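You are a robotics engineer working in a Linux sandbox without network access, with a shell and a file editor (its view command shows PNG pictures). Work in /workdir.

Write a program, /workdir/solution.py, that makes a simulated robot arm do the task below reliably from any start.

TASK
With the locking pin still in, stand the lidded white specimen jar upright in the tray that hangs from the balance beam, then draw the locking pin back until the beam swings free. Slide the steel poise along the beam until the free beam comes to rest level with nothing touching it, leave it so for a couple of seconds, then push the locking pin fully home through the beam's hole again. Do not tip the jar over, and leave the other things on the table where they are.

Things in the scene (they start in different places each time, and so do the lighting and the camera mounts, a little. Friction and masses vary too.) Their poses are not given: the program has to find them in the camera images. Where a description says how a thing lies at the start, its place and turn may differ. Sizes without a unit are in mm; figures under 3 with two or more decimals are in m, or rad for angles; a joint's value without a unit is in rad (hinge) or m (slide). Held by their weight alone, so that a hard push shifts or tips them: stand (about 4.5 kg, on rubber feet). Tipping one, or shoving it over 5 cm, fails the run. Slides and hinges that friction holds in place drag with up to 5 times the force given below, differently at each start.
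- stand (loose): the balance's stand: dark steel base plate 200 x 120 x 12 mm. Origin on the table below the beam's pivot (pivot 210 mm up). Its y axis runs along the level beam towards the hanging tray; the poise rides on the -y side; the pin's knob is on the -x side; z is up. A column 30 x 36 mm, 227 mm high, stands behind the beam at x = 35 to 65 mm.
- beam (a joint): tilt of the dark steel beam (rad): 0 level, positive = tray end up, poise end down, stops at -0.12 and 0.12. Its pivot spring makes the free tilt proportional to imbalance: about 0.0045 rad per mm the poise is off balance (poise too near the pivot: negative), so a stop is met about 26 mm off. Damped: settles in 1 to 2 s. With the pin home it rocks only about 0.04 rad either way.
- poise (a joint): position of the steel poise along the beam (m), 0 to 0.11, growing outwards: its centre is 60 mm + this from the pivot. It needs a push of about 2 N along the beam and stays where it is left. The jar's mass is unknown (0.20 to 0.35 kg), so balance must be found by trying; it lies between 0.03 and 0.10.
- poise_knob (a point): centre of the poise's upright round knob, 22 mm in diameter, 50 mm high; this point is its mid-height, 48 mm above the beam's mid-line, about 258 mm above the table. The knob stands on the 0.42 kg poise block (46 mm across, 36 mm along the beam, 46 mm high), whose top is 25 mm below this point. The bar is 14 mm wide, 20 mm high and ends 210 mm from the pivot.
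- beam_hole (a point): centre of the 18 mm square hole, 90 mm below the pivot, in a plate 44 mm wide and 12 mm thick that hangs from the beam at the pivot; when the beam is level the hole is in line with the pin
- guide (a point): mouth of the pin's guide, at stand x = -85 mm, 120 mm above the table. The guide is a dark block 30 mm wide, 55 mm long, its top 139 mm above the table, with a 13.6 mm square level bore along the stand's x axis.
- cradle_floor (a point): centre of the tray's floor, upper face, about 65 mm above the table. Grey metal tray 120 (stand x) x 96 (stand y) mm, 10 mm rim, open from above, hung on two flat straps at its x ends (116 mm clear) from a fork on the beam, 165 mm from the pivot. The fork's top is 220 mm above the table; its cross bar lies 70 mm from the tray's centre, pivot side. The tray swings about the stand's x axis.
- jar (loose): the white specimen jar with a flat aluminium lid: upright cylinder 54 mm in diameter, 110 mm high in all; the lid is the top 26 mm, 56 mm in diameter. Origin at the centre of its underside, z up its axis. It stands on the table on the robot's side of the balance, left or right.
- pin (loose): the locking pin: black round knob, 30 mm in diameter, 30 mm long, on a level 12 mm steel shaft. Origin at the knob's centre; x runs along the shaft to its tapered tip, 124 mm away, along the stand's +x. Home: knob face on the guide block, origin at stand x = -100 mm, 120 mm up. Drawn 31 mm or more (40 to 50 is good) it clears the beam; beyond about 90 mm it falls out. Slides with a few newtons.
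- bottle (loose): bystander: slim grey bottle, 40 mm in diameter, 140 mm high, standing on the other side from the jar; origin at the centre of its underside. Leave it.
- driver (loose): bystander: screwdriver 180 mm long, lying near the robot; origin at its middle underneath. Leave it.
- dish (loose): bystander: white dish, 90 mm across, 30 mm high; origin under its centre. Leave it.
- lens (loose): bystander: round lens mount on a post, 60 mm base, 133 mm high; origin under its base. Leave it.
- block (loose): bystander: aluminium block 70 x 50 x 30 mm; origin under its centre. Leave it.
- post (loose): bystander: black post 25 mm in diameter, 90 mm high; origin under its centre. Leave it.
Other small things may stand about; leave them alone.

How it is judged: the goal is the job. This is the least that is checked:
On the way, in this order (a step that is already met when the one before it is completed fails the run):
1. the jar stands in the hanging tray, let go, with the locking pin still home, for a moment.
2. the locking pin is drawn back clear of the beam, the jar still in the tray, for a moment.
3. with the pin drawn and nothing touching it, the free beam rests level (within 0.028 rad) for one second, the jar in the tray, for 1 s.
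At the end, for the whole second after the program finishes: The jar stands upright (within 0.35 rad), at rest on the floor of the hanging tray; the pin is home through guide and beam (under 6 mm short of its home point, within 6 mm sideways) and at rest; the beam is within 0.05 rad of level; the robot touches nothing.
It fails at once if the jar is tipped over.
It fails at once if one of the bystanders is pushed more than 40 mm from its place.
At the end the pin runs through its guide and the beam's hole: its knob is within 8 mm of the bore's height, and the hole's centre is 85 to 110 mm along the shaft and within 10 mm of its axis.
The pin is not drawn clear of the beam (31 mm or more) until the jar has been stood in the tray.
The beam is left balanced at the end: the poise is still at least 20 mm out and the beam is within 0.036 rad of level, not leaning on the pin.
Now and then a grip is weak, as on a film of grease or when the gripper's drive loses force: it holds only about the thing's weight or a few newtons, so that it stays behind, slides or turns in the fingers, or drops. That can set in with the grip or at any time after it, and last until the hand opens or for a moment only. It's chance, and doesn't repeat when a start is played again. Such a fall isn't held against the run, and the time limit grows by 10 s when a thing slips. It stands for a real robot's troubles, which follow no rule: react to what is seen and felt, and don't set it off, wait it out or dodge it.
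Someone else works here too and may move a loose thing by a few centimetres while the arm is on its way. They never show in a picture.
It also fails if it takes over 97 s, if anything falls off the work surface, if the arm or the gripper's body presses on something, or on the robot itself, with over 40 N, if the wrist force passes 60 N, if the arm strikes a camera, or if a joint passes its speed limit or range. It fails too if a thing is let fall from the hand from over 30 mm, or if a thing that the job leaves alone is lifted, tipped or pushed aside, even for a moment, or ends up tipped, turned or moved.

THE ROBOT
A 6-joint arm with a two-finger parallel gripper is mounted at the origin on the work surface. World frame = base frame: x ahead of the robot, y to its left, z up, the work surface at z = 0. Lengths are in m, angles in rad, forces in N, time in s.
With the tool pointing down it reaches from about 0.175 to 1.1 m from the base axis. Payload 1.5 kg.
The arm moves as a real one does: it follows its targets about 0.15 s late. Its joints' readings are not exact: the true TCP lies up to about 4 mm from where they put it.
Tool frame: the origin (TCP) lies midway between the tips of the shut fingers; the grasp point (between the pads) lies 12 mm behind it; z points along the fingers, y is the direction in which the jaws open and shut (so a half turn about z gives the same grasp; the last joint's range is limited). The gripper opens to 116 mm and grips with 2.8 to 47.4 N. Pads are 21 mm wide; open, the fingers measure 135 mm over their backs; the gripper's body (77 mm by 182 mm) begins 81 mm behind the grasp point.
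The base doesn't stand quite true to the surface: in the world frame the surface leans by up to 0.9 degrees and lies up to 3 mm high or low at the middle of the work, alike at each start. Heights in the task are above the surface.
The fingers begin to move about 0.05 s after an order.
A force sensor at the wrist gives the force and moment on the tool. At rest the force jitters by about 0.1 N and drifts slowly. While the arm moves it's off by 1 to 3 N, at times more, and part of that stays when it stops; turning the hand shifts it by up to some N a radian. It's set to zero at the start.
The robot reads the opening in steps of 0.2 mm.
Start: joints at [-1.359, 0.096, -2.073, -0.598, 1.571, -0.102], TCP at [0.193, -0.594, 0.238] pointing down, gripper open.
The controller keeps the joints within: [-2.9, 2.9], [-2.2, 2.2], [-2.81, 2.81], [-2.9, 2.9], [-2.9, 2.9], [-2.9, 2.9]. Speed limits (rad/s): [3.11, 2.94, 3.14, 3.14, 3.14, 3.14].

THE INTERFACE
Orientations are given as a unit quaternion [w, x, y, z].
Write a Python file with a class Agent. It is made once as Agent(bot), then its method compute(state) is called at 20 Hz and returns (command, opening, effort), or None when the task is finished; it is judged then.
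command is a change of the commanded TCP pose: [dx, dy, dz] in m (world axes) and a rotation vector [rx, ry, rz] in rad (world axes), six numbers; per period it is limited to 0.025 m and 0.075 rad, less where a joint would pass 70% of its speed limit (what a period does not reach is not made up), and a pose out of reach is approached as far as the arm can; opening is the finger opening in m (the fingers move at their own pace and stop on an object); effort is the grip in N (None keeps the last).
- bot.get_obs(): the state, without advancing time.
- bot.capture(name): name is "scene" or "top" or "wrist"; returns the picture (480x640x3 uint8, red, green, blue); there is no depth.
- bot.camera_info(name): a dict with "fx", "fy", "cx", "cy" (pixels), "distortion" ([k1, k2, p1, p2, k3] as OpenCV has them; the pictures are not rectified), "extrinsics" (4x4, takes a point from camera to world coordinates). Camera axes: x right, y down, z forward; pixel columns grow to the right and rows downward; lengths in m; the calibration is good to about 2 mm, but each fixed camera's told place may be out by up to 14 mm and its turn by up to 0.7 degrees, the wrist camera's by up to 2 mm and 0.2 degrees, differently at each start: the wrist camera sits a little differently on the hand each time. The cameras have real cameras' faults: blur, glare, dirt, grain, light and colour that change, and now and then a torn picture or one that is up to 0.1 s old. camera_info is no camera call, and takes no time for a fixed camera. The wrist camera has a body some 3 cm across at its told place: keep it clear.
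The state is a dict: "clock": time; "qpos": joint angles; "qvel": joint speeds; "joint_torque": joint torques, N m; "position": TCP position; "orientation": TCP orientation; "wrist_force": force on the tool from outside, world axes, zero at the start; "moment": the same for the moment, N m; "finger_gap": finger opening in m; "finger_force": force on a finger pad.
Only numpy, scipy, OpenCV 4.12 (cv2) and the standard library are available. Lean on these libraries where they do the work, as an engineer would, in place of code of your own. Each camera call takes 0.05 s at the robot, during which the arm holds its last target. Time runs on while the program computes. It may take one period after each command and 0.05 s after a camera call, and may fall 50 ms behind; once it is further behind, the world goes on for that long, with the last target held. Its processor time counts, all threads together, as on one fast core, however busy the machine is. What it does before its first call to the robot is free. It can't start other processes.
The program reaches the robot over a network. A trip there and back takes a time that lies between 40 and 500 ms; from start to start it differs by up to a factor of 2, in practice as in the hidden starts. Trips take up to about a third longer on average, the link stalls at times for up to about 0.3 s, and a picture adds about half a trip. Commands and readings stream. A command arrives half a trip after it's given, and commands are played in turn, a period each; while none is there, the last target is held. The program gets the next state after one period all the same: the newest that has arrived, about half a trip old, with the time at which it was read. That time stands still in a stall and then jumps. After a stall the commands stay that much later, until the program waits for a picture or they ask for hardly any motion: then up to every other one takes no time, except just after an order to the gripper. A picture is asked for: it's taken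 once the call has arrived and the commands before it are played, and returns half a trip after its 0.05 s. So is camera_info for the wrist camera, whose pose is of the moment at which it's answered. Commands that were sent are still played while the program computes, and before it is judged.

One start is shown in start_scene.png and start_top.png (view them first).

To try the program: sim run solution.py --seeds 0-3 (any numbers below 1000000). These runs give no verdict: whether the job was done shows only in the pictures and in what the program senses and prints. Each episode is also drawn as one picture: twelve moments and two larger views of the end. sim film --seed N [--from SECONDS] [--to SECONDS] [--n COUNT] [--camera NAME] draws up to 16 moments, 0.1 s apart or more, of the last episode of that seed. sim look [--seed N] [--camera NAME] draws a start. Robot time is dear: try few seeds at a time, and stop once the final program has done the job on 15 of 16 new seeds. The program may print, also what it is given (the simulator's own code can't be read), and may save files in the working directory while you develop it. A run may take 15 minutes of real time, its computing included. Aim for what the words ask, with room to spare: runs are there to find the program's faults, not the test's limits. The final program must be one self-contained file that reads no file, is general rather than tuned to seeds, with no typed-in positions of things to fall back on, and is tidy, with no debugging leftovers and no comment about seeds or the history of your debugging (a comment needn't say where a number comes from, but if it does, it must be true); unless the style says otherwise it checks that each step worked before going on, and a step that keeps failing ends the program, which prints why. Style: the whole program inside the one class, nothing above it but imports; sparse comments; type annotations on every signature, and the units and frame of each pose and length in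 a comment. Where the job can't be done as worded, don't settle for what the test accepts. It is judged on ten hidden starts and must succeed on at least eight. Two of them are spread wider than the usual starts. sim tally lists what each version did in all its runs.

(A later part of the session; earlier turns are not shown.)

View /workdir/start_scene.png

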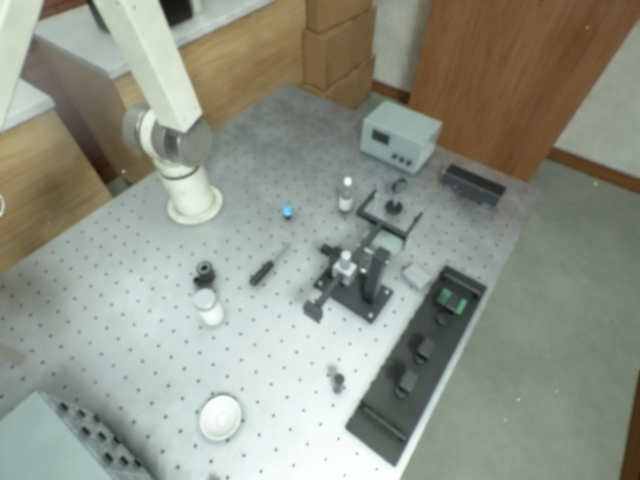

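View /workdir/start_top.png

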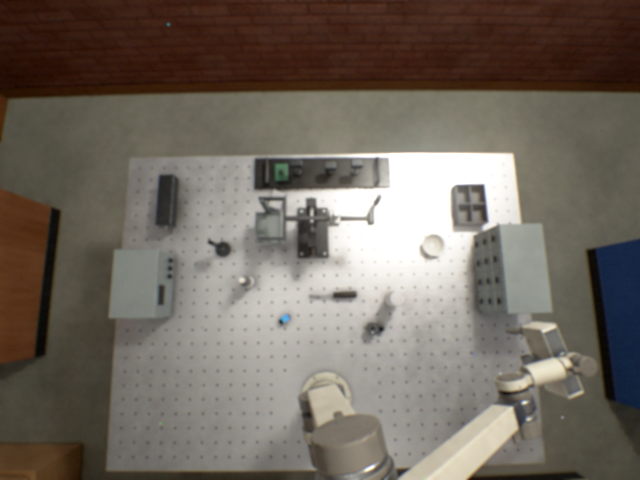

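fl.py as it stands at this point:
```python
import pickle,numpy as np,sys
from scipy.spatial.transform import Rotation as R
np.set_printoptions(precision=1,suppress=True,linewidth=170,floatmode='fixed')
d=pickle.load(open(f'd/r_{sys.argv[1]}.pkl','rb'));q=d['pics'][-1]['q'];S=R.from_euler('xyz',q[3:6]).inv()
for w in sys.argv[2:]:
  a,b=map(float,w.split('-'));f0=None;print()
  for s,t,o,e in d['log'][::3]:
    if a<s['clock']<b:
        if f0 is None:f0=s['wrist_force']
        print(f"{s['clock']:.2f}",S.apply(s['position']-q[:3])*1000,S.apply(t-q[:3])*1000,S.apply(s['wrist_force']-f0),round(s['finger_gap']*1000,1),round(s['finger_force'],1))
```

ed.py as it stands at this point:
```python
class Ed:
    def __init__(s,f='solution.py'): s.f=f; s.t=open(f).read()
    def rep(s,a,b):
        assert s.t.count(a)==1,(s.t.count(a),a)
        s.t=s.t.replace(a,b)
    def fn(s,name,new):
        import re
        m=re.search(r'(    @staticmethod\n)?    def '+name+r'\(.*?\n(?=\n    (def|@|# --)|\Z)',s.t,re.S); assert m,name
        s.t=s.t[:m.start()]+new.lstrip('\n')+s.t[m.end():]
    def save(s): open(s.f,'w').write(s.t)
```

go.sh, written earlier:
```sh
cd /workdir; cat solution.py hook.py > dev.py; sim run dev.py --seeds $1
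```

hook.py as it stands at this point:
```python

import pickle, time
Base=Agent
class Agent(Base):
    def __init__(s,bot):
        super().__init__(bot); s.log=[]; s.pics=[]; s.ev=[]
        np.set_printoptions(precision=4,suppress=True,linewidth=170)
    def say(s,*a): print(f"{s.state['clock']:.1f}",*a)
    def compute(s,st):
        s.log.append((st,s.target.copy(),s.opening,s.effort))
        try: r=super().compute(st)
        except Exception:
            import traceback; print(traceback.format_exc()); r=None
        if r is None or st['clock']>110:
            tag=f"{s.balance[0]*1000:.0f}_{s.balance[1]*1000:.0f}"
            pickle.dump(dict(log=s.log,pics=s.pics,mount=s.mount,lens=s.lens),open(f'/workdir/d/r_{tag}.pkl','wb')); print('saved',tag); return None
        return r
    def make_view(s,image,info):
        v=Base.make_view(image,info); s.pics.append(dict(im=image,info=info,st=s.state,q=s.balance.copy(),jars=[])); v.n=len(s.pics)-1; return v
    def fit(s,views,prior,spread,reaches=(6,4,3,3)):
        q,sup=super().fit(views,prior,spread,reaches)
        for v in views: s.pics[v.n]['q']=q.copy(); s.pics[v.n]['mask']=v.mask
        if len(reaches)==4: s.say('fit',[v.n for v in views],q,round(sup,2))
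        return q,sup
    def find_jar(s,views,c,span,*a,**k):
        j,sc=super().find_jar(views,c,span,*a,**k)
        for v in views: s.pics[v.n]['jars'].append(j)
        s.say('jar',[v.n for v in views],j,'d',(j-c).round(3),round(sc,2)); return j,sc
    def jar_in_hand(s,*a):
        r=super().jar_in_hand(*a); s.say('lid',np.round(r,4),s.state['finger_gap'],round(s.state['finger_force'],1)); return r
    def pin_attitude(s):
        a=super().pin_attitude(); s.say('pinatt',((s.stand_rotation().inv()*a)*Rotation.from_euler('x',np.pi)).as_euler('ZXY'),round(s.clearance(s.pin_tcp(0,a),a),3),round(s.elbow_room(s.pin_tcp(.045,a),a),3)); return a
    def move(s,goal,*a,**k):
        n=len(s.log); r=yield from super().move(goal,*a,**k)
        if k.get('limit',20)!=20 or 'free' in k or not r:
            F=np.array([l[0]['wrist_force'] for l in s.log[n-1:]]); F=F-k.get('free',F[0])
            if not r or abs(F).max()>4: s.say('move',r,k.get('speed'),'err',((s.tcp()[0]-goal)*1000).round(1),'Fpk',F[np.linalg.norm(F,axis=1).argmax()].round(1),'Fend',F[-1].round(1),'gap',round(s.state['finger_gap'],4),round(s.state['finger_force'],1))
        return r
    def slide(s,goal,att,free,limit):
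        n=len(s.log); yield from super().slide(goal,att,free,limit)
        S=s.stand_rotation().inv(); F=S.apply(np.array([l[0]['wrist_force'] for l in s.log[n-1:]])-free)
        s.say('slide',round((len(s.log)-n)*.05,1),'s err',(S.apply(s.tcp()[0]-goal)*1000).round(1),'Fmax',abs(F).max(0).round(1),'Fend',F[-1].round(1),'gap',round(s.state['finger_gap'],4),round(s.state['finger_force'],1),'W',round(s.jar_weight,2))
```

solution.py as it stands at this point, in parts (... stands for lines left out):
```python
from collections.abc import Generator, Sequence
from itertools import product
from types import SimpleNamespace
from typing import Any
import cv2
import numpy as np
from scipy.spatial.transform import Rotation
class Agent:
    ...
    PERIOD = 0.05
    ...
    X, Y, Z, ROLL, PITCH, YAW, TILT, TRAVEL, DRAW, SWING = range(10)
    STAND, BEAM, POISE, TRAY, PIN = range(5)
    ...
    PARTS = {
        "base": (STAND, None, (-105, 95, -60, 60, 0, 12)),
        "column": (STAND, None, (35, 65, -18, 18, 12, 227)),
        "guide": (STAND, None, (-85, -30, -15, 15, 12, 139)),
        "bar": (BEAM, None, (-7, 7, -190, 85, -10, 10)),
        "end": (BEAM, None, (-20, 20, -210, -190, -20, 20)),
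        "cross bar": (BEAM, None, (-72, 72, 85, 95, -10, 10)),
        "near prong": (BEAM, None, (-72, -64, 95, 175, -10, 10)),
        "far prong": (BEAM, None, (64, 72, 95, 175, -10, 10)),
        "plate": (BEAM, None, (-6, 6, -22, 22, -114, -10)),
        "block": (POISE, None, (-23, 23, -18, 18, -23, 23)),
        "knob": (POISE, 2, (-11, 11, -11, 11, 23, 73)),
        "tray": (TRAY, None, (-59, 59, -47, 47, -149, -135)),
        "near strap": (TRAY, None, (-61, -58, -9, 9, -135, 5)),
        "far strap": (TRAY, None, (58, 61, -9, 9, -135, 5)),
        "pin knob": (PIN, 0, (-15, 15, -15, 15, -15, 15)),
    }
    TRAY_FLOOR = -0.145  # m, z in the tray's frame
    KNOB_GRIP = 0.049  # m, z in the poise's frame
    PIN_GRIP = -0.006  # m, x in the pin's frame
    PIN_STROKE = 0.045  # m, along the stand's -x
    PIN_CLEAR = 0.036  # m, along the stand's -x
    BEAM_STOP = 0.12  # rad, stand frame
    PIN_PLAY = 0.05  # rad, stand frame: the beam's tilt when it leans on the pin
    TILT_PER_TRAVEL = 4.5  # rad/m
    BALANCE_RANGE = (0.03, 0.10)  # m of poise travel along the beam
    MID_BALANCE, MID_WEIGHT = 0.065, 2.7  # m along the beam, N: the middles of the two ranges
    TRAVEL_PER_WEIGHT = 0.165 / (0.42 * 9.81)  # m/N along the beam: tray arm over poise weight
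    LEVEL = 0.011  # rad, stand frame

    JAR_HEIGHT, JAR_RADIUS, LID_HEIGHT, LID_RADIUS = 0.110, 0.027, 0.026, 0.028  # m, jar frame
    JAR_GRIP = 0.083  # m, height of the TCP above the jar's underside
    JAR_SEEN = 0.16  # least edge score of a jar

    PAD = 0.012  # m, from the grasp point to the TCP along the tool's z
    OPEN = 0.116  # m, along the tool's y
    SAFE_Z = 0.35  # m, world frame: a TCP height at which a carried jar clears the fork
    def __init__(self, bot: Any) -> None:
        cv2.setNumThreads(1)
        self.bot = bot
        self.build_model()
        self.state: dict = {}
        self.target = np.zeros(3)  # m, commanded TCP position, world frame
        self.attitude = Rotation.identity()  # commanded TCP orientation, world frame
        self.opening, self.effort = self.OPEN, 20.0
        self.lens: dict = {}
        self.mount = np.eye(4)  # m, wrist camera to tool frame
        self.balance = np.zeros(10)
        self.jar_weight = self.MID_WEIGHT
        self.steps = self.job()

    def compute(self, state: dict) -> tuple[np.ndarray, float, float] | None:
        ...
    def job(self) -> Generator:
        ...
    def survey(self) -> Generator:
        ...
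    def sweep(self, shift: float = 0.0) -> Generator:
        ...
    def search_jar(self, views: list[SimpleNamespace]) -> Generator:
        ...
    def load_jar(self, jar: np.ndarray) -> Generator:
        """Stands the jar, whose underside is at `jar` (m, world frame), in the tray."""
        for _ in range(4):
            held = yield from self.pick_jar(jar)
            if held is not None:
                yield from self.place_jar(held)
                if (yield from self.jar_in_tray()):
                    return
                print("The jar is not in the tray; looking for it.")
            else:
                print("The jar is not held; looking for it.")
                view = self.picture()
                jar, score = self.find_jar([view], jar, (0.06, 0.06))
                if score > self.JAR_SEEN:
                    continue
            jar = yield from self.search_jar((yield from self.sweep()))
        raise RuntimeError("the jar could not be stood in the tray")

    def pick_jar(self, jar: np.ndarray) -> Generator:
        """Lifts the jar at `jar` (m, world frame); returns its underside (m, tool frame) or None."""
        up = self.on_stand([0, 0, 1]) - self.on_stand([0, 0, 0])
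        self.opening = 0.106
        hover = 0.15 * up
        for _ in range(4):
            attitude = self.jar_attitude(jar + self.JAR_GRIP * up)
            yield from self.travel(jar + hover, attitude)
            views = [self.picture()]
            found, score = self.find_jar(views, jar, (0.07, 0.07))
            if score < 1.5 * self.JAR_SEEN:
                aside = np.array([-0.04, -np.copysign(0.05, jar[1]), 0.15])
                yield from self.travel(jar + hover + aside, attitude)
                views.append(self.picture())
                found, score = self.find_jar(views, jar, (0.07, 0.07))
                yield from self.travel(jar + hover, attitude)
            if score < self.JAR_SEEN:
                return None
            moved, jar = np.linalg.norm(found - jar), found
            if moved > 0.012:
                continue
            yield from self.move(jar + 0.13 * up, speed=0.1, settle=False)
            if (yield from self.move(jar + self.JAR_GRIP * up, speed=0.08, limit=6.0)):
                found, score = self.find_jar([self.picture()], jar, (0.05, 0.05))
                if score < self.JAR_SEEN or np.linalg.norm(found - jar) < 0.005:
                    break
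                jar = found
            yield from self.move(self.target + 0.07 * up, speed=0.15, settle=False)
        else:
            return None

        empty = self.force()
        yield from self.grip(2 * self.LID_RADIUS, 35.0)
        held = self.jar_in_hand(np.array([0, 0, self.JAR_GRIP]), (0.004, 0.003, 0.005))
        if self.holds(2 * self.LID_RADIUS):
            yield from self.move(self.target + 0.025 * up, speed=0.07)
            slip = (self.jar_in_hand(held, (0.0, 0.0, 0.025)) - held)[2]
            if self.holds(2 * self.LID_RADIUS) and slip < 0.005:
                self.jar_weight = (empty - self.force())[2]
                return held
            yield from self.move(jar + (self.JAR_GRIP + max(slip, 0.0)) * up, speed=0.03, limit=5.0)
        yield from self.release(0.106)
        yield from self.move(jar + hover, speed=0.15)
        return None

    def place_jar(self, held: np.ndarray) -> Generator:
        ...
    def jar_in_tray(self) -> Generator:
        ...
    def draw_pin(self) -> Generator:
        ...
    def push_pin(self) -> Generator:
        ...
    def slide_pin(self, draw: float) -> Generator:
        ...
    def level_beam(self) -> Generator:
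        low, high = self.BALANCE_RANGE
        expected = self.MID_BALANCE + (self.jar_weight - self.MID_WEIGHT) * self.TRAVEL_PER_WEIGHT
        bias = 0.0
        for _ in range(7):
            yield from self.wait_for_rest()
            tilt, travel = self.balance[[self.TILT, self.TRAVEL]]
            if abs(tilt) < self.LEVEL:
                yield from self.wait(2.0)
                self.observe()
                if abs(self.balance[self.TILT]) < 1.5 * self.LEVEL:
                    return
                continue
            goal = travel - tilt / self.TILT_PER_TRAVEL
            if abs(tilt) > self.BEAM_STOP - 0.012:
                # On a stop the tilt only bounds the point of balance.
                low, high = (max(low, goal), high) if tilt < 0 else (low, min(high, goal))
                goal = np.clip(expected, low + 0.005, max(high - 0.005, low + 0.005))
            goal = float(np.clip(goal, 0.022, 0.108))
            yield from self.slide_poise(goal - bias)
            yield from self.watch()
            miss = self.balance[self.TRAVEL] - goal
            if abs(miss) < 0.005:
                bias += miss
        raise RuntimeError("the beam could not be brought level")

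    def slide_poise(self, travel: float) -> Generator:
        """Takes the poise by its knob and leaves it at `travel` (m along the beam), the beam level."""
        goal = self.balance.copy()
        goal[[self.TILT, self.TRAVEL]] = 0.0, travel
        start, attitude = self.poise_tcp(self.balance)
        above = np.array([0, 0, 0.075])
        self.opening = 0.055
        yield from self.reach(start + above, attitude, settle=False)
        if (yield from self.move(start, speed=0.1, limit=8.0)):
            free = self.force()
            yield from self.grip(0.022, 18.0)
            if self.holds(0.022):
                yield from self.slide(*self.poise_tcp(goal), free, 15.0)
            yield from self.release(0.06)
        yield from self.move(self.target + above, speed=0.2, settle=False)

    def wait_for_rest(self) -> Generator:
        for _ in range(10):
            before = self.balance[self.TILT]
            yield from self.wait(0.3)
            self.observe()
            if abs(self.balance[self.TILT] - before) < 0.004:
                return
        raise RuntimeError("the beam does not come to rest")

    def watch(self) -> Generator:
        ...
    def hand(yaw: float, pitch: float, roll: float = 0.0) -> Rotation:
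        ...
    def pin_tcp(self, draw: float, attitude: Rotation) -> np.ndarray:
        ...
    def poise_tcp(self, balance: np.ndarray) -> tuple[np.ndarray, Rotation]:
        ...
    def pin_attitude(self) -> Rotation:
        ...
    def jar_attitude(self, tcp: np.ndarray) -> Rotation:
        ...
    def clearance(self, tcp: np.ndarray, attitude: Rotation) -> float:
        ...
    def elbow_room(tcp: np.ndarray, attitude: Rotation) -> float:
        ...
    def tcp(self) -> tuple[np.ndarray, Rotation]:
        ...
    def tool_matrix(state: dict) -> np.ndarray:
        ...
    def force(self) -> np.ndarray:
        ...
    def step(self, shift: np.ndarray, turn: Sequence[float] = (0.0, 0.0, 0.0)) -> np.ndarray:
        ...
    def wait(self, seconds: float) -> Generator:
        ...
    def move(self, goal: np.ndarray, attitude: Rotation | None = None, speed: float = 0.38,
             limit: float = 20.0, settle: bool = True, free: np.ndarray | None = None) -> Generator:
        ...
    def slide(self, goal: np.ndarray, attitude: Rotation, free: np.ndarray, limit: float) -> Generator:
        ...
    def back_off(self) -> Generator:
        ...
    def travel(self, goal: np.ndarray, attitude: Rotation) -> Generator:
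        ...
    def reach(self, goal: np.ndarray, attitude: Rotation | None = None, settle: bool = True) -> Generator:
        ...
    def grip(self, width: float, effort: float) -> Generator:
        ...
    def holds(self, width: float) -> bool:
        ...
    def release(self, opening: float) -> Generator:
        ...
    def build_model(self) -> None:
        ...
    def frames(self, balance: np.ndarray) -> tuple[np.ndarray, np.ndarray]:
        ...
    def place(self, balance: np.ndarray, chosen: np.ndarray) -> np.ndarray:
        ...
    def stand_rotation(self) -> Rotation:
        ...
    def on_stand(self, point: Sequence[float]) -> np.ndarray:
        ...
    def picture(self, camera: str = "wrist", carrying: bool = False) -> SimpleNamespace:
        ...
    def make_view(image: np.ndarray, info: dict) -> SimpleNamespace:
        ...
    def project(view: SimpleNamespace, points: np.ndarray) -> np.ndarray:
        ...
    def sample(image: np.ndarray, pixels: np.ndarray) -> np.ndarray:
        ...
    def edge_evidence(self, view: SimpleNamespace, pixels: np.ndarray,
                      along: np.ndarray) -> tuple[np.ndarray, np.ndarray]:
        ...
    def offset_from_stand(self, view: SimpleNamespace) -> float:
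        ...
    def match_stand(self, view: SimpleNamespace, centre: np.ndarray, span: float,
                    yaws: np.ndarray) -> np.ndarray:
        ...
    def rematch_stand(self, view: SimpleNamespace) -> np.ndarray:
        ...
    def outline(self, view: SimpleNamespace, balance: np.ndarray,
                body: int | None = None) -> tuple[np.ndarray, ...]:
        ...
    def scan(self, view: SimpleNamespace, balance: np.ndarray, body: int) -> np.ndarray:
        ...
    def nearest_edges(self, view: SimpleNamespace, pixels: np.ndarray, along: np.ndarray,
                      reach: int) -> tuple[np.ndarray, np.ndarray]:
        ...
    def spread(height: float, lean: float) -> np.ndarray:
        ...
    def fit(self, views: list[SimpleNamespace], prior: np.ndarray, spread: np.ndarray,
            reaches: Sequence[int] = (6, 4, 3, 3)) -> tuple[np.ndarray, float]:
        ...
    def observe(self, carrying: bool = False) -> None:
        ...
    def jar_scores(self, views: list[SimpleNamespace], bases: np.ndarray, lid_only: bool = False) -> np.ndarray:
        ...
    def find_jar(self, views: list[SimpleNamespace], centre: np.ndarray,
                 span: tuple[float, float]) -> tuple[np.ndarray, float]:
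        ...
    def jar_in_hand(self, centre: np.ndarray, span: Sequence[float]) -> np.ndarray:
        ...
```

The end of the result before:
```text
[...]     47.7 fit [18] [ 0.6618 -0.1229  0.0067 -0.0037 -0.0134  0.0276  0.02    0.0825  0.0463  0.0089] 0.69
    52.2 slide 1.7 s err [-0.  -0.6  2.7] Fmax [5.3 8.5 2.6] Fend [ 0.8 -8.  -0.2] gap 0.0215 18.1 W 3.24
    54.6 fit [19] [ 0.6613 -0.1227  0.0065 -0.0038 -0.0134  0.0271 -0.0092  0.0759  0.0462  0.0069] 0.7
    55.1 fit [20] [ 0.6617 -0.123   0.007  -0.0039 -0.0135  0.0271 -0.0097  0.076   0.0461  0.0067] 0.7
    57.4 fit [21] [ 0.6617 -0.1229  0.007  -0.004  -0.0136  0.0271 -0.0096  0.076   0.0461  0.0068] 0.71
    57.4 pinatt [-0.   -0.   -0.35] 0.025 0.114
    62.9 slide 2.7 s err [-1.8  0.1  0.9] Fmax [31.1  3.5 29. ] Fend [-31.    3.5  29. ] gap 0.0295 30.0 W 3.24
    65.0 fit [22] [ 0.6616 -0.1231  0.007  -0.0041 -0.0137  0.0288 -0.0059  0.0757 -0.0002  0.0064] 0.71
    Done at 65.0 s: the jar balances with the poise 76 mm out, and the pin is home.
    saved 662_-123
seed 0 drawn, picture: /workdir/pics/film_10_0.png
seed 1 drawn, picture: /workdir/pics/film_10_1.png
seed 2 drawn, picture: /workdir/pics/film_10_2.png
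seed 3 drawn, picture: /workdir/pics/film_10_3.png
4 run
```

```bash
cd /workdir; python3 fl.py 511_-119 50.8-52.6 70-73;  python3 fl.py 596_48 13.5-16.2; python3 - <<'E'
from ed import Ed
e=Ed()
e.fn('slide','''
    def slide(self, shift: np.ndarray, attitude: Rotation, direction: np.ndarray,
              free: np.ndarray, limit: float) -> Generator:
        """Drags a guided thing by `shift` (m, world frame), measured along its guide's `direction`.

        The arm yields under load, so the target runs ahead as far as needed, and gives way to side
        forces. Stops early if the drag, counted from the reading `free`, passes `limit`.
        """
        goal = self.tcp()[0] + shift
        direction = direction * np.sign(shift @ direction)
        length = max(shift @ direction, 0.001)
        across, turn = shift - length * direction, (attitude * self.attitude.inv()).as_rotvec()
        sent, clock = 0.0, None
        for _ in range(160):
            force = self.force() - free
            left = (goal - self.tcp()[0]) @ direction
            if left < 0.001 or sent > length + 0.015 or -force @ direction > limit:
                break
            if self.state["clock"] == clock:  # the link has stalled
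                yield np.zeros(6)
                continue
            clock = self.state["clock"]
            side = force - (force @ direction) * direction
            speed = np.clip(min(1.6 * left, 0.008 + 5 * sent), 0.005, 0.045)
            advance = self.PERIOD * speed * np.clip(1.5 - np.linalg.norm(side) / 8, 0.15, 1.0)
            give = 0.00003 * (side - np.clip(side, -1.5, 1.5))
            share = np.clip(length - sent, 0.0, advance) / length
            sent += advance
            yield self.step(advance * direction + share * across + give, share * turn)
        yield from self.wait(0.1)
''')
e.fn('slide_pin','''
    def slide_pin(self, draw: float, effort: float) -> Generator:
        """Takes the pin by its knob and slides it to `draw` (m from home, along the stand's -x).

        A light `effort` lets the pads slip before the stand can be shoved.
        """
        attitude = self.pin_attitude()
        along, _, up = self.stand_rotation().as_matrix().T
        start = self.pin_tcp(self.balance[self.DRAW], attitude)
        stroke = self.balance[self.DRAW] - draw
        # Coming in from behind takes up the joints' friction before a push begins.
        behind = start - along * (0.008 if stroke > 0 else 0.0)
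        self.opening = 0.06
        yield from self.reach(behind + 0.05 * up, attitude, settle=False)
        if ((yield from self.move(behind, speed=0.08, limit=8.0, settle=False))
                and (yield from self.move(start, speed=0.03, limit=8.0))):
            free = self.force()
            yield from self.grip(self.PIN_KNOB, effort)
            if self.holds(self.PIN_KNOB):
                # The knob sags in the bore's play, and would bind if it were pressed down.
                yield self.step(0.0008 * up)
                lift = 0.0012 * up if stroke > 0.02 else 0.0
                yield from self.slide(stroke * along + lift, attitude, along, free, effort)
            yield from self.release(0.06)
        yield from self.move(self.target + 0.05 * up, speed=0.15, settle=False)
''')
e.rep('''        for _ in range(4):
            yield from self.slide_pin(self.PIN_STROKE)''','''        for effort in self.PIN_EFFORTS:
            yield from self.slide_pin(self.PIN_STROKE, effort)''')
e.rep('''        for _ in range(4):
            yield from self.slide_pin(-0.0012)''','''        for effort in self.PIN_EFFORTS:
            yield from self.slide_pin(-0.001, effort)''')
e.rep("    PIN_STROKE =","    PIN_KNOB = 0.030  # m, across the pin's axis\n    PIN_EFFORTS = (10.0, 14.0, 18.0, 20.0)  # N, one for each try\n    PIN_STROKE =")
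e.fn('slide_poise','''
    def slide_poise(self, travel: float) -> Generator:
        """Takes the poise by its knob and leaves it at `travel` (m along the beam), the beam level."""
        goal = self.balance.copy()
        goal[[self.TILT, self.TRAVEL]] = 0.0, travel
        start, attitude = self.poise_tcp(self.balance)
        above = np.array([0, 0, 0.075])
        self.opening = 0.055
        yield from self.reach(start + above, attitude, settle=False)
        if (yield from self.move(start, speed=0.1, limit=8.0)):
            free = self.force()
            yield from self.grip(0.022, 12.0)
            if self.holds(0.022):
                # The knob's distance from the pivot gives the travel whatever the beam's tilt.
                radial = self.stand_rotation().apply([0, -0.06 - travel, self.KNOB_GRIP])
                end, attitude = self.poise_tcp(goal)
                yield from self.slide(end - self.tcp()[0], attitude, radial / np.linalg.norm(radial), free, 14.0)
            yield from self.release(0.06)
        yield from self.move(self.target + above, speed=0.2, settle=False)
''')
e.rep("    MID_BALANCE, MID_WEIGHT = 0.065, 2.7  # m along the beam, N: the middles of the two ranges\n","    TARE = -0.050  # m along the beam: rough travel that would balance the empty tray\n")
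e.rep("self.MID_BALANCE + (self.jar_weight - self.MID_WEIGHT) * self.TRAVEL_PER_WEIGHT","self.TARE + self.jar_weight * self.TRAVEL_PER_WEIGHT")
e.rep("self.jar_weight = self.MID_WEIGHT","self.jar_weight = 0.0")
e.rep("slip < 0.005","slip < 0.007")
e.rep("- 0.168","- 0.175")
e.save()
h=Ed('hook.py'); h.rep("def slide(s,goal,att,free,limit):\n        n=len(s.log); yield from super().slide(goal,att,free,limit)","def slide(s,sh,att,di,free,limit):\n        goal=s.tcp()[0]+sh; n=len(s.log); yield from super().slide(sh,att,di,free,limit)")
h.rep("if len(reaches)==4: s.say('fit',[v.n for v in views],q,round(sup,2))","if len(reaches)==4 and (sup<.58 or abs(q-getattr(s,'lq',0))[[0,1,6,7,8]].max()>.002): s.say('fit',[v.n for v in views],q,round(sup,2)); s.lq=q"); h.save()
E
bash go.sh 2-5
```

```text

50.92 [-151.5    3.2  109.4] [-151.5    3.6  108.4] [0.0 0.0 0.0] 51.9 0.0
51.06 [-151.4    3.1  109.4] [-151.5    3.6  108.4] [-0.0  0.1 -0.1] 34.0 0.0
51.22 [-151.4    3.2  109.4] [-151.5    3.6  108.4] [-0.2  0.4  0.3] 29.9 6.0
51.36 [-151.4    3.2  109.2] [-151.5    3.6  108.4] [-0.1  0.1  1.0] 29.3 30.0
51.51 [-151.4    3.2  109.2] [-149.7    3.6  108.4] [0.1 0.1 1.2] 29.3 30.0
51.66 [-151.4    3.2  109.0] [-143.5    3.6  108.4] [-0.7  0.1  2.5] 29.3 30.0
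51.80 [-151.1    3.3  107.0] [-136.7    3.6  108.8] [-15.8   2.9  19.2] 29.3 30.2
51.97 [-148.6    4.6  104.0] [-150.7    3.8  105.5] [-37.5   4.5  35.3] 29.5 30.3
52.11 [-145.9    4.6  103.9] [-150.7    3.8  105.5] [-26.8   2.1  25.8] 29.5 30.1
52.27 [-147.1    3.2  106.6] [-150.7    3.8  105.5] [3.3 2.1 1.6] 29.5 30.0
52.42 [-148.8    3.4  106.4] [-150.7    3.8  105.5] [2.9 0.2 1.0] 29.5 29.9
52.56 [-150.1    3.4  106.0] [-150.7    3.8  105.5] [-0.1  0.1 -0.0] 42.6 0.0

70.09 [-122.9    3.1  109.9] [-123.7    3.9  108.4] [0.0 0.0 0.0] 59.4 0.0
70.24 [-123.2    3.2  109.7] [-123.7    3.9  108.4] [-0.0 -0.0  0.1] 43.7 0.0
70.40 [-123.2    3.2  109.7] [-123.7    3.9  108.4] [ 0.3 -0.1  0.2] 29.9 6.0
70.54 [-123.3    3.2  109.6] [-123.7    3.9  108.4] [ 0.4 -0.2  0.7] 29.3 29.9
70.68 [-123.3    3.3  109.4] [-122.9    3.9  108.4] [-0.3 -0.0  1.7] 29.3 29.9
70.84 [-123.3    3.3  109.3] [-118.6    3.9  108.5] [-0.1  0.0  1.9] 29.3 29.9
70.97 [-123.2    3.5  108.3] [-113.9    3.8  108.6] [-1.4  0.3  5.7] 29.3 30.0
71.14 [-120.8    3.5  106.9] [-109.3    3.8  109.6] [-11.7   2.8  20.8] 29.3 30.1
71.30 [-115.9    3.5  107.3] [-105.6    4.0  111.3] [-9.0  3.5 17.9] 29.3 30.1
71.43 [-112.0    3.4  108.3] [-103.0    4.1  112.4] [-3.3  3.0  6.3] 29.3 30.0
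71.58 [-108.3    3.3  109.8] [-101.3    4.2  112.6] [-0.3  1.4 -1.5] 29.3 30.0
71.75 [-105.2    3.5  111.0] [-100.4    4.2  112.6] [-7.6 -0.1  0.4] 29.3 30.0
71.90 [-105.2    4.1  110.2] [-99.7   4.2 112.6] [-11.1  -0.9   0.7] 29.3 30.0
72.03 [-105.1    4.3  109.7] [-98.9   4.2 112.6] [-14.5  -0.9   2.9] 29.3 30.0
72.19 [-105.1    4.4  109.2] [-98.2   4.2 113.0] [-23.1  -1.3  11.6] 29.3 30.0
72.33 [-105.1    4.5  108.9] [-105.1    4.4  109.2] [-28.6  -1.8  17.2] 29.3 30.1
72.50 [-105.2    4.6  108.8] [-105.1    4.4  109.2] [-22.4  -3.6  15.3] 29.3 30.0
72.64 [-105.2    4.6  108.8] [-105.1    4.4  109.2] [-20.4  -4.5  13.1] 29.3 30.0
72.80 [-103.6    4.5  110.0] [-105.1    4.4  109.2] [-0.2 -0.2  0.1] 37.5 0.0
72.94 [-103.2    4.6  110.3] [-105.1    4.4  109.2] [-0.0 -0.2  0.0] 55.1 0.0

13.55 [-219.9 -337.9   81.3] [-219.4 -337.0   80.7] [0.0 0.0 0.0] 55.3 35.0
13.69 [-219.9 -337.9   81.3] [-219.4 -337.0   80.7] [0.1 0.0 0.0] 55.3 35.0
14.06 [-219.4 -337.4   81.3] [-219.4 -337.0   87.0] [-0.5 -0.6  0.1] 55.3 35.0
14.18 [-219.5 -337.4   81.5] [-219.4 -337.0   96.3] [ 0.2  0.5 -4.8] 55.3 35.0
14.36 [-220.4 -336.1   88.5] [-219.4 -337.0  104.9] [-0.3 -0.1 -4.0] 55.3 35.0
14.51 [-221.0 -335.1   98.3] [-219.4 -337.0  105.7] [-0.1  0.5 -4.1] 55.6 23.6
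14.66 [-220.4 -335.8  105.0] [-219.4 -337.0  105.7] [-1.4  1.0 -1.0] 55.1 23.1
15.02 [-219.3 -337.1  106.6] [-219.4 -337.0  105.4] [-0.1 -0.1 -3.5] 54.7 23.2
15.17 [-219.1 -337.3  106.7] [-219.4 -337.0  101.5] [-0.2  0.0 -3.6] 54.7 23.2
15.32 [-219.1 -337.2  106.4] [-219.4 -337.0   98.7] [0.0 0.1 1.0] 54.7 23.2
15.47 [-218.5 -338.0  103.3] [-219.4 -337.0   98.7] [-0.0  0.8  1.4] 55.1 23.2
15.62 [-218.5 -338.1  100.6] [-219.4 -337.0   98.7] [-0.2  1.0  1.0] 55.3 23.2
15.78 [-218.4 -338.2  100.4] [-219.4 -337.0   98.7] [-0.3  0.8 -0.0] 55.3 23.2
15.92 [-218.4 -338.3  100.4] [-219.4 -337.0   98.7] [-0.0  0.0 -1.3] 64.4 0.0
16.07 [-218.3 -338.3  100.4] [-219.4 -337.0   98.7] [-0.1 -0.1 -1.3] 84.7 0.0
seed 2: ran (73.93 s, 2.85 s of it while the program computed)
  peaks (forces smoothed over 0.04 s; joint_speed as a share of its limit): {'wrist_N': 50.23, 'joint_speed': 0.43}; upsets: ['jar was moved 19 mm at 8.4 s']
  printed:
    6.2 fit [1, 2, 3] [ 0.5102 -0.1198  0.0024 -0.0045 -0.0184 -0.1505  0.0645  0.0108  0.0002  0.0021] 0.68
    6.2 jar [1, 2, 3] [ 0.4442  0.2383 -0.0013] d [ 0.102  0.333 -0.001] 0.54
    8.9 jar [4] [ 0.4581  0.2303 -0.001 ] d [ 0.014 -0.008  0.   ] 0.59
    9.8 jar [5] [ 0.4566  0.2306 -0.0011] d [-0.001  0.    -0.   ] 0.62
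    11.4 jar [6] [ 0.4566  0.2306 -0.0011] d [0. 0. 0.] 0.67
    12.4 lid [-0.002 -0.001  0.088] 0.055349999999999996 35.0
    13.5 lid [-0.002 -0.001  0.088] 0.055349999999999996 35.0
    15.8 fit [9] [ 0.5103 -0.1184  0.0036 -0.0045 -0.0189 -0.1529  0.0643  0.0109  0.0002  0.0024] 0.63
    16.0 lid [-0.002 -0.001  0.088] 0.055349999999999996 35.0
    22.1 fit [11] [ 0.5107 -0.1187  0.0031 -0.0046 -0.0188 -0.1524 -0.058   0.0116  0.0006  0.0264] 0.71
    22.4 jar [12] [0.5357 0.0438 0.0578] d [ 0.    -0.004  0.   ] 0.44
    22.4 pinatt [-0.   0.3 -0.1] 0.025 0.025
    26.8 slide 1.8 s err [-0.7 -0.   0.3] Fmax [2.8 4.  5.3] Fend [ 0.1  0.  -0.8] gap 0.0293 30.0 W 3.05
    29.2 fit [13] [ 0.5115 -0.1191  0.0049 -0.0047 -0.0188 -0.1506 -0.1185  0.011   0.0466  0.0215] 0.72
    29.8 fit [14] [ 0.5108 -0.1189  0.004  -0.0048 -0.0186 -0.1515 -0.1192  0.0111  0.0464  0.0227] 0.72
    35.0 slide 2.3 s err [ 0.5 -1.2 -0.2] Fmax [10.8  5.7  5. ] Fend [-2.8  4.4 -2.5] gap 0.0215 18.0 W 3.05
    37.6 fit [15] [ 0.5104 -0.1187  0.0035 -0.0047 -0.0183 -0.1499  0.0573  0.081   0.0464  0.0223] 0.68
    38.2 fit [16] [ 0.5107 -0.119   0.0036 -0.0047 -0.0182 -0.1506  0.0567  0.0813  0.0464  0.0218] 0.69
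    42.4 slide 1.2 s err [0.2 0.4 1.1] Fmax [3.  5.4 2.1] Fend [-1.1 -4.8  0.5] gap 0.0215 18.0 W 3.05
    45.0 fit [17] [ 0.5103 -0.119   0.0034 -0.0047 -0.0179 -0.1504 -0.0024  0.0678  0.0463  0.0216] 0.65
    45.6 fit [18] [ 0.5105 -0.119   0.0038 -0.0047 -0.0178 -0.1511 -0.0035  0.0679  0.0463  0.0212] 0.66
    47.9 fit [19] [ 0.5105 -0.1189  0.0038 -0.0047 -0.0176 -0.1514 -0.004   0.068   0.0464  0.0216] 0.67
    47.9 pinatt [-0.   0.3 -0.1] 0.025 0.025
    51.7 slide 0.9 s err [-43.1   0.4  -2.4] Fmax [35.9  5.1 35.3] Fend [3.1 2.4 2.2] gap 0.0295 30.0 W 3.05
    54.0 fit [20] [ 0.5111 -0.119   0.0044 -0.0046 -0.0177 -0.1502 -0.0032  0.0679  0.0467  0.0213] 0.65
    The pin is not home yet.
    54.0 pinatt [-0.   0.3 -0.1] 0.025 0.026
    57.8 slide 0.9 s err [-44.6   0.9  -3.2] Fmax [35.3  3.7 36.2] Fend [2.8 1.6 1.5] gap 0.0295 30.0 W 3.05
    60.1 fit [21] [ 0.511  -0.119   0.0047 -0.0046 -0.0176 -0.1502 -0.003   0.0678  0.0481  0.0189] 0.64
    The pin is not home yet.
    60.1 pinatt [-0.   0.3 -0.1] 0.025 0.026
    63.8 slide 0.9 s err [-46.1   1.   -3.4] Fmax [35.2  3.1 34.7] Fend [3.9 1.5 2.7] gap 0.0295 30.0 W 3.05
    66.2 fit [22] [ 0.5111 -0.119   0.0047 -0.0046 -0.0176 -0.1501 -0.0031  0.0679  0.0497  0.0212] 0.66
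    The pin is not home yet.
    66.2 pinatt [-0.   0.3 -0.1] 0.025 0.026
    70.0 slide 0.9 s err [-47.4   0.7  -3.5] Fmax [36.3  3.7 32.1] Fend [4.  2.3 3.6] gap 0.0295 30.0 W 3.05
    72.4 fit [23] [ 0.5111 -0.1191  0.0046 -0.0047 -0.0177 -0.1496 -0.0023  0.0677  0.0506  0.021 ] 0.67
    The pin is not home yet.
    Stopped at 72.2 s: the pin could not be pushed home
    saved 511_-119
seed 3: ran (67.02 s, 2.65 s of it while the program computed)
  peaks (forces smoothed over 0.04 s; joint_speed as a share of its limit): {'wrist_N': 41.36, 'joint_speed': 0.31}; upsets: ['jar was moved 25 mm at 9.2 s']
  printed:
    5.8 fit [1, 2, 3] [ 0.6615 -0.1232  0.0057 -0.0032 -0.0129  0.0267  0.0485  0.0017 -0.0027 -0.0021] 0.63
    5.8 jar [1, 2, 3] [ 0.4696 -0.2794  0.0037] d [-0.022 -0.152  0.   ] 0.64
    10.3 jar [4] [ 0.4576 -0.2587  0.0035] d [-0.012  0.021 -0.   ] 0.63
    11.0 jar [5] [ 0.4596 -0.2591  0.0035] d [ 0.002 -0.     0.   ] 0.63
    12.6 jar [6] [ 0.4586 -0.2597  0.0035] d [-0.001 -0.001 -0.   ] 0.63
    13.7 lid [-0.002  0.     0.085] 0.055555 35.0
    14.6 lid [-0.002  0.     0.085] 0.055555 35.0
    17.5 fit [9] [ 0.6614 -0.1224  0.0066 -0.0031 -0.0129  0.0265  0.0486  0.0018 -0.0027 -0.0022] 0.6
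    17.6 lid [-0.002  0.     0.085] 0.055555 35.0
    23.5 fit [11] [ 0.6615 -0.1228  0.0063 -0.0032 -0.0131  0.0285 -0.0555  0.0012 -0.0001  0.0047] 0.71
    23.7 jar [12] [0.6571 0.0407 0.0617] d [ 0.001 -0.002  0.   ] 0.46
    23.7 pinatt [-0.   -0.   -0.35] 0.025 0.114
    28.4 slide 2.0 s err [-0.  -0.4  0.3] Fmax [2.  3.4 1.9] Fend [ 0.6  2.5 -1.2] gap 0.0293 30.0 W 3.25
    30.5 fit [13] [ 0.6623 -0.1232  0.0079 -0.0033 -0.0131  0.0269 -0.1195  0.0013  0.046   0.005 ] 0.71
    31.1 fit [14] [ 0.6619 -0.123   0.0075 -0.0035 -0.0131  0.027  -0.1195  0.0011  0.0461  0.0051] 0.72
    36.9 slide 3.1 s err [ 0.2 -0.1 -2.1] Fmax [5.8 9.2 4.2] Fend [ 0.9  8.1 -0.8] gap 0.0215 18.1 W 3.25
    39.7 fit [15] [ 0.6616 -0.1225  0.0064 -0.0036 -0.0134  0.0285  0.0422  0.088   0.046   0.0093] 0.7
    40.3 fit [16] [ 0.6617 -0.1229  0.0069 -0.0037 -0.0136  0.0274  0.0414  0.0878  0.046   0.0091] 0.7
    44.9 slide 1.7 s err [ 0.1 -2.1  4.3] Fmax [6.6 8.7 3.3] Fend [ 0.  -8.1 -1.3] gap 0.0217 18.3 W 3.25
    47.3 fit [17] [ 0.6614 -0.1226  0.0064 -0.0038 -0.0137  0.0276  0.0188  0.0823  0.046   0.0078] 0.71
    47.8 fit [18] [ 0.6619 -0.1229  0.0067 -0.0039 -0.0138  0.0274  0.0181  0.0823  0.046   0.0098] 0.71
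    52.4 slide 1.7 s err [ 0.1 -0.5  2.3] Fmax [6.9 8.6 3.9] Fend [-1.5 -8.2  0.2] gap 0.0215 18.1 W 3.25
    54.8 fit [19] [ 0.6616 -0.1228  0.0066 -0.0039 -0.0139  0.0272 -0.0105  0.0759  0.046   0.0069] 0.71
    55.3 fit [20] [ 0.6618 -0.1229  0.0071 -0.004  -0.014   0.027  -0.0108  0.0758  0.046   0.0064] 0.7
    57.6 fit [21] [ 0.6618 -0.1229  0.0071 -0.0041 -0.0141  0.027  -0.011   0.0758  0.0461  0.0066] 0.71
    57.6 pinatt [-0.    0.   -0.35] 0.025 0.114
    63.3 slide 2.9 s err [-2.   0.1  0.9] Fmax [30.3  3.4 28. ] Fend [-30.2   3.3  27.9] gap 0.0293 30.0 W 3.25
    65.5 fit [22] [ 0.6617 -0.1231  0.0072 -0.0042 -0.0141  0.0282 -0.0083  0.0756 -0.0002  0.0063] 0.71
    Done at 65.5 s: the jar balances with the poise 76 mm out, and the pin is home.
    saved 662_-123
seed 4: ran (49.23 s, 2.26 s of it while the program computed)
  peaks (forces smoothed over 0.04 s; joint_speed as a share of its limit): {'wrist_N': 40.41, 'joint_speed': 0.4}
  printed:
    6.3 fit [1, 2, 3] [ 0.5876  0.0577  0.002  -0.0026 -0.0189 -0.1533  0.0586  0.0104  0.0003  0.0065] 0.73
    6.3 jar [1, 2, 3] [ 0.4157  0.2231 -0.0021] d [-0.004  0.139 -0.001] 0.64
    9.1 jar [4] [ 0.4144  0.2214 -0.0021] d [-0.001 -0.002 -0.   ] 0.64
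    10.8 jar [5] [ 0.4149  0.2214 -0.0021] d [0.001 0.    0.   ] 0.74
    11.8 lid [-0.001  0.     0.086] 0.055349999999999996 35.0
    12.9 lid [-0.001  0.     0.086] 0.055349999999999996 35.0
    15.2 fit [8] [ 0.586   0.0576  0.002  -0.0021 -0.0188 -0.156   0.059   0.0106  0.0003  0.0064] 0.61
    15.3 lid [-0.001  0.     0.086] 0.055349999999999996 35.0
    21.3 fit [10] [ 0.5877  0.0577  0.0033 -0.002  -0.019  -0.1543 -0.0609  0.01   -0.0003  0.0382] 0.67
    21.6 jar [11] [0.6136 0.2179 0.058 ] d [ 0.001 -0.008  0.   ] 0.66
    21.6 pinatt [-0.   -0.   -0.35] 0.025 0.036
    26.2 slide 1.9 s err [-0.2  0.2  0.1] Fmax [2.3 5.2 2.2] Fend [ 0.1  0.5 -0.5] gap 0.0295 30.0 W 3.02
    28.6 fit [12] [ 0.588   0.0578  0.0041 -0.0019 -0.0193 -0.1541 -0.1224  0.0096  0.047   0.0442] 0.72
    29.2 fit [13] [ 0.5878  0.058   0.0038 -0.0018 -0.0195 -0.1541 -0.1225  0.0097  0.0472  0.0427] 0.71
    34.9 slide 2.8 s err [ 0.5  0.  -1.9] Fmax [ 6.9 11.1  5.8] Fend [-0.1  9.9 -4.4] gap 0.0215 17.8 W 3.02
    37.5 fit [14] [ 0.5872  0.0596  0.0028 -0.0018 -0.0195 -0.151   0.0095  0.0786  0.0469  0.0289] 0.7
    38.1 fit [15] [ 0.588   0.0582  0.0035 -0.0018 -0.0196 -0.153   0.0103  0.0786  0.0472  0.0265] 0.72
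    40.5 fit [16] [ 0.5879  0.0582  0.0035 -0.0019 -0.0197 -0.1528  0.0104  0.0786  0.0472  0.024 ] 0.72
    40.5 pinatt [-0.   -0.   -0.35] 0.025 0.036
    45.5 slide 2.1 s err [-2.5 -0.1  0.7] Fmax [28.6  1.2 30.7] Fend [-27.5  -1.   29. ] gap 0.0295 30.0 W 3.02
    47.8 fit [17] [ 0.5881  0.0581  0.0032 -0.0019 -0.0198 -0.1532  0.009   0.0787  0.0002  0.0321] 0.69
    Done at 47.8 s: the jar balances with the poise 79 mm out, and the pin is home.
    saved 588_58
seed 5: ran (64.45 s, 2.32 s of it while the program computed)
  peaks (forces smoothed over 0.04 s; joint_speed as a share of its limit): {'wrist_N': 39.59, 'joint_speed': 0.38}
  printed:
    6.6 fit [1, 2, 3] [ 0.6113  0.0298  0.0028 -0.0057 -0.0177 -0.0828  0.0532  0.019  -0.0001  0.003 ] 0.63
    6.6 jar [1, 2, 3] [ 0.3622  0.2532 -0.0031] d [-0.08   0.209 -0.003] 0.42
    9.9 jar [4] [ 0.3572  0.254  -0.0032] d [-0.005  0.001 -0.   ] 0.61
    11.6 jar [5] [ 0.3567  0.254  -0.0032] d [-0.  0.  0.] 0.69
    12.7 lid [-0.002  0.     0.086] 0.05576 7.8
    13.8 lid [-0.002  0.     0.111] 0.055349999999999996 7.8
    The jar is not held; looking for it.
    15.9 jar [8] [ 0.3577  0.253  -0.0032] d [-0.004 -0.    -0.   ] 0.67
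    16.6 jar [9] [ 0.3577  0.253  -0.0032] d [0. 0. 0.] 0.68
    18.3 jar [10] [ 0.3572  0.2535 -0.0032] d [-0.     0.001  0.   ] 0.75
    19.4 lid [-0.002  0.     0.086] 0.055349999999999996 35.0
    20.6 lid [-0.002  0.     0.086] 0.055349999999999996 35.0
    23.2 fit [13] [ 0.6113  0.0312  0.0051 -0.0051 -0.0184 -0.0872  0.0533  0.0194 -0.0001  0.0033] 0.57
    23.3 lid [-0.002  0.     0.086] 0.055349999999999996 35.0
    29.6 fit [15] [ 0.6114  0.0302  0.005  -0.0048 -0.0183 -0.0833 -0.0573  0.0186 -0.0001  0.0134] 0.68
    30.0 jar [16] [0.6264 0.1925 0.0598] d [ 0.002 -0.004  0.   ] 0.51
    30.0 pinatt [-0.   -0.   -0.35] 0.025 0.05
    34.6 slide 1.9 s err [-0.4  0.3  0.5] Fmax [1.7 5.  1.6] Fend [ 0.1  0.1 -1.4] gap 0.0295 30.0 W 2.48
    37.1 fit [17] [ 0.6118  0.0304  0.0056 -0.0045 -0.0184 -0.0837 -0.1221  0.0183  0.0463  0.0125] 0.71
    37.8 fit [18] [ 0.6114  0.0307  0.0052 -0.0042 -0.0185 -0.0834 -0.1221  0.0183  0.0464  0.0119] 0.71
    42.4 slide 1.7 s err [ 0.3 -0.7 -0.1] Fmax [1.4 4.5 2.7] Fend [ 0.2  3.4 -1.9] gap 0.0215 18.0 W 2.48
    44.9 fit [19] [ 0.6112  0.0313  0.0046 -0.004  -0.0185 -0.082   0.017   0.0586  0.0463  0.01  ] 0.7
    45.6 fit [20] [ 0.6114  0.0309  0.0049 -0.0039 -0.0184 -0.0826  0.0167  0.0586  0.0465  0.0095] 0.68
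    49.8 slide 1.2 s err [0.1 0.2 1. ] Fmax [6.2 4.  4.1] Fend [-2.3 -3.6  1. ] gap 0.0215 18.0 W 2.48
    52.4 fit [21] [ 0.6109  0.0307  0.0042 -0.0038 -0.0182 -0.0832 -0.0063  0.0537  0.0466  0.0105] 0.7
    53.0 fit [22] [ 0.6114  0.0309  0.0049 -0.0037 -0.0182 -0.0823 -0.0062  0.0538  0.0465  0.0106] 0.7
    55.3 fit [23] [ 0.6114  0.0309  0.0049 -0.0036 -0.0181 -0.0823 -0.0063  0.0537  0.0465  0.0106] 0.7
    55.3 pinatt [-0.   -0.   -0.35] 0.025 0.05
    60.6 slide 2.5 s err [-1.7  0.2  1.1] Fmax [28.   3.  29.4] Fend [-24.7   2.3  20.4] gap 0.0295 30.0 W 2.48
    63.0 fit [24] [ 0.6121  0.0307  0.0054 -0.0035 -0.0181 -0.0811 -0.0047  0.0537 -0.0002  0.0107] 0.69
    Done at 63.0 s: the jar balances with the poise 54 mm out, and the pin is home.
    saved 612_31
seed 2 drawn, picture: /workdir/pics/film_14_2.png
seed 3 drawn, picture: /workdir/pics/film_14_3.png
seed 4 drawn, picture: /workdir/pics/film_14_4.png
seed 5 drawn, picture: /workdir/pics/film_14_5.png
4 run
Traceback (most recent call last):
  File "<stdin>", line 91, in <module>
  File "/workdir/ed.py", line 4, in rep
    assert s.t.count(a)==1,(s.t.count(a),a)
           ^^^^^^^^^^^^^^^
AssertionError: (2, '- 0.168')
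```

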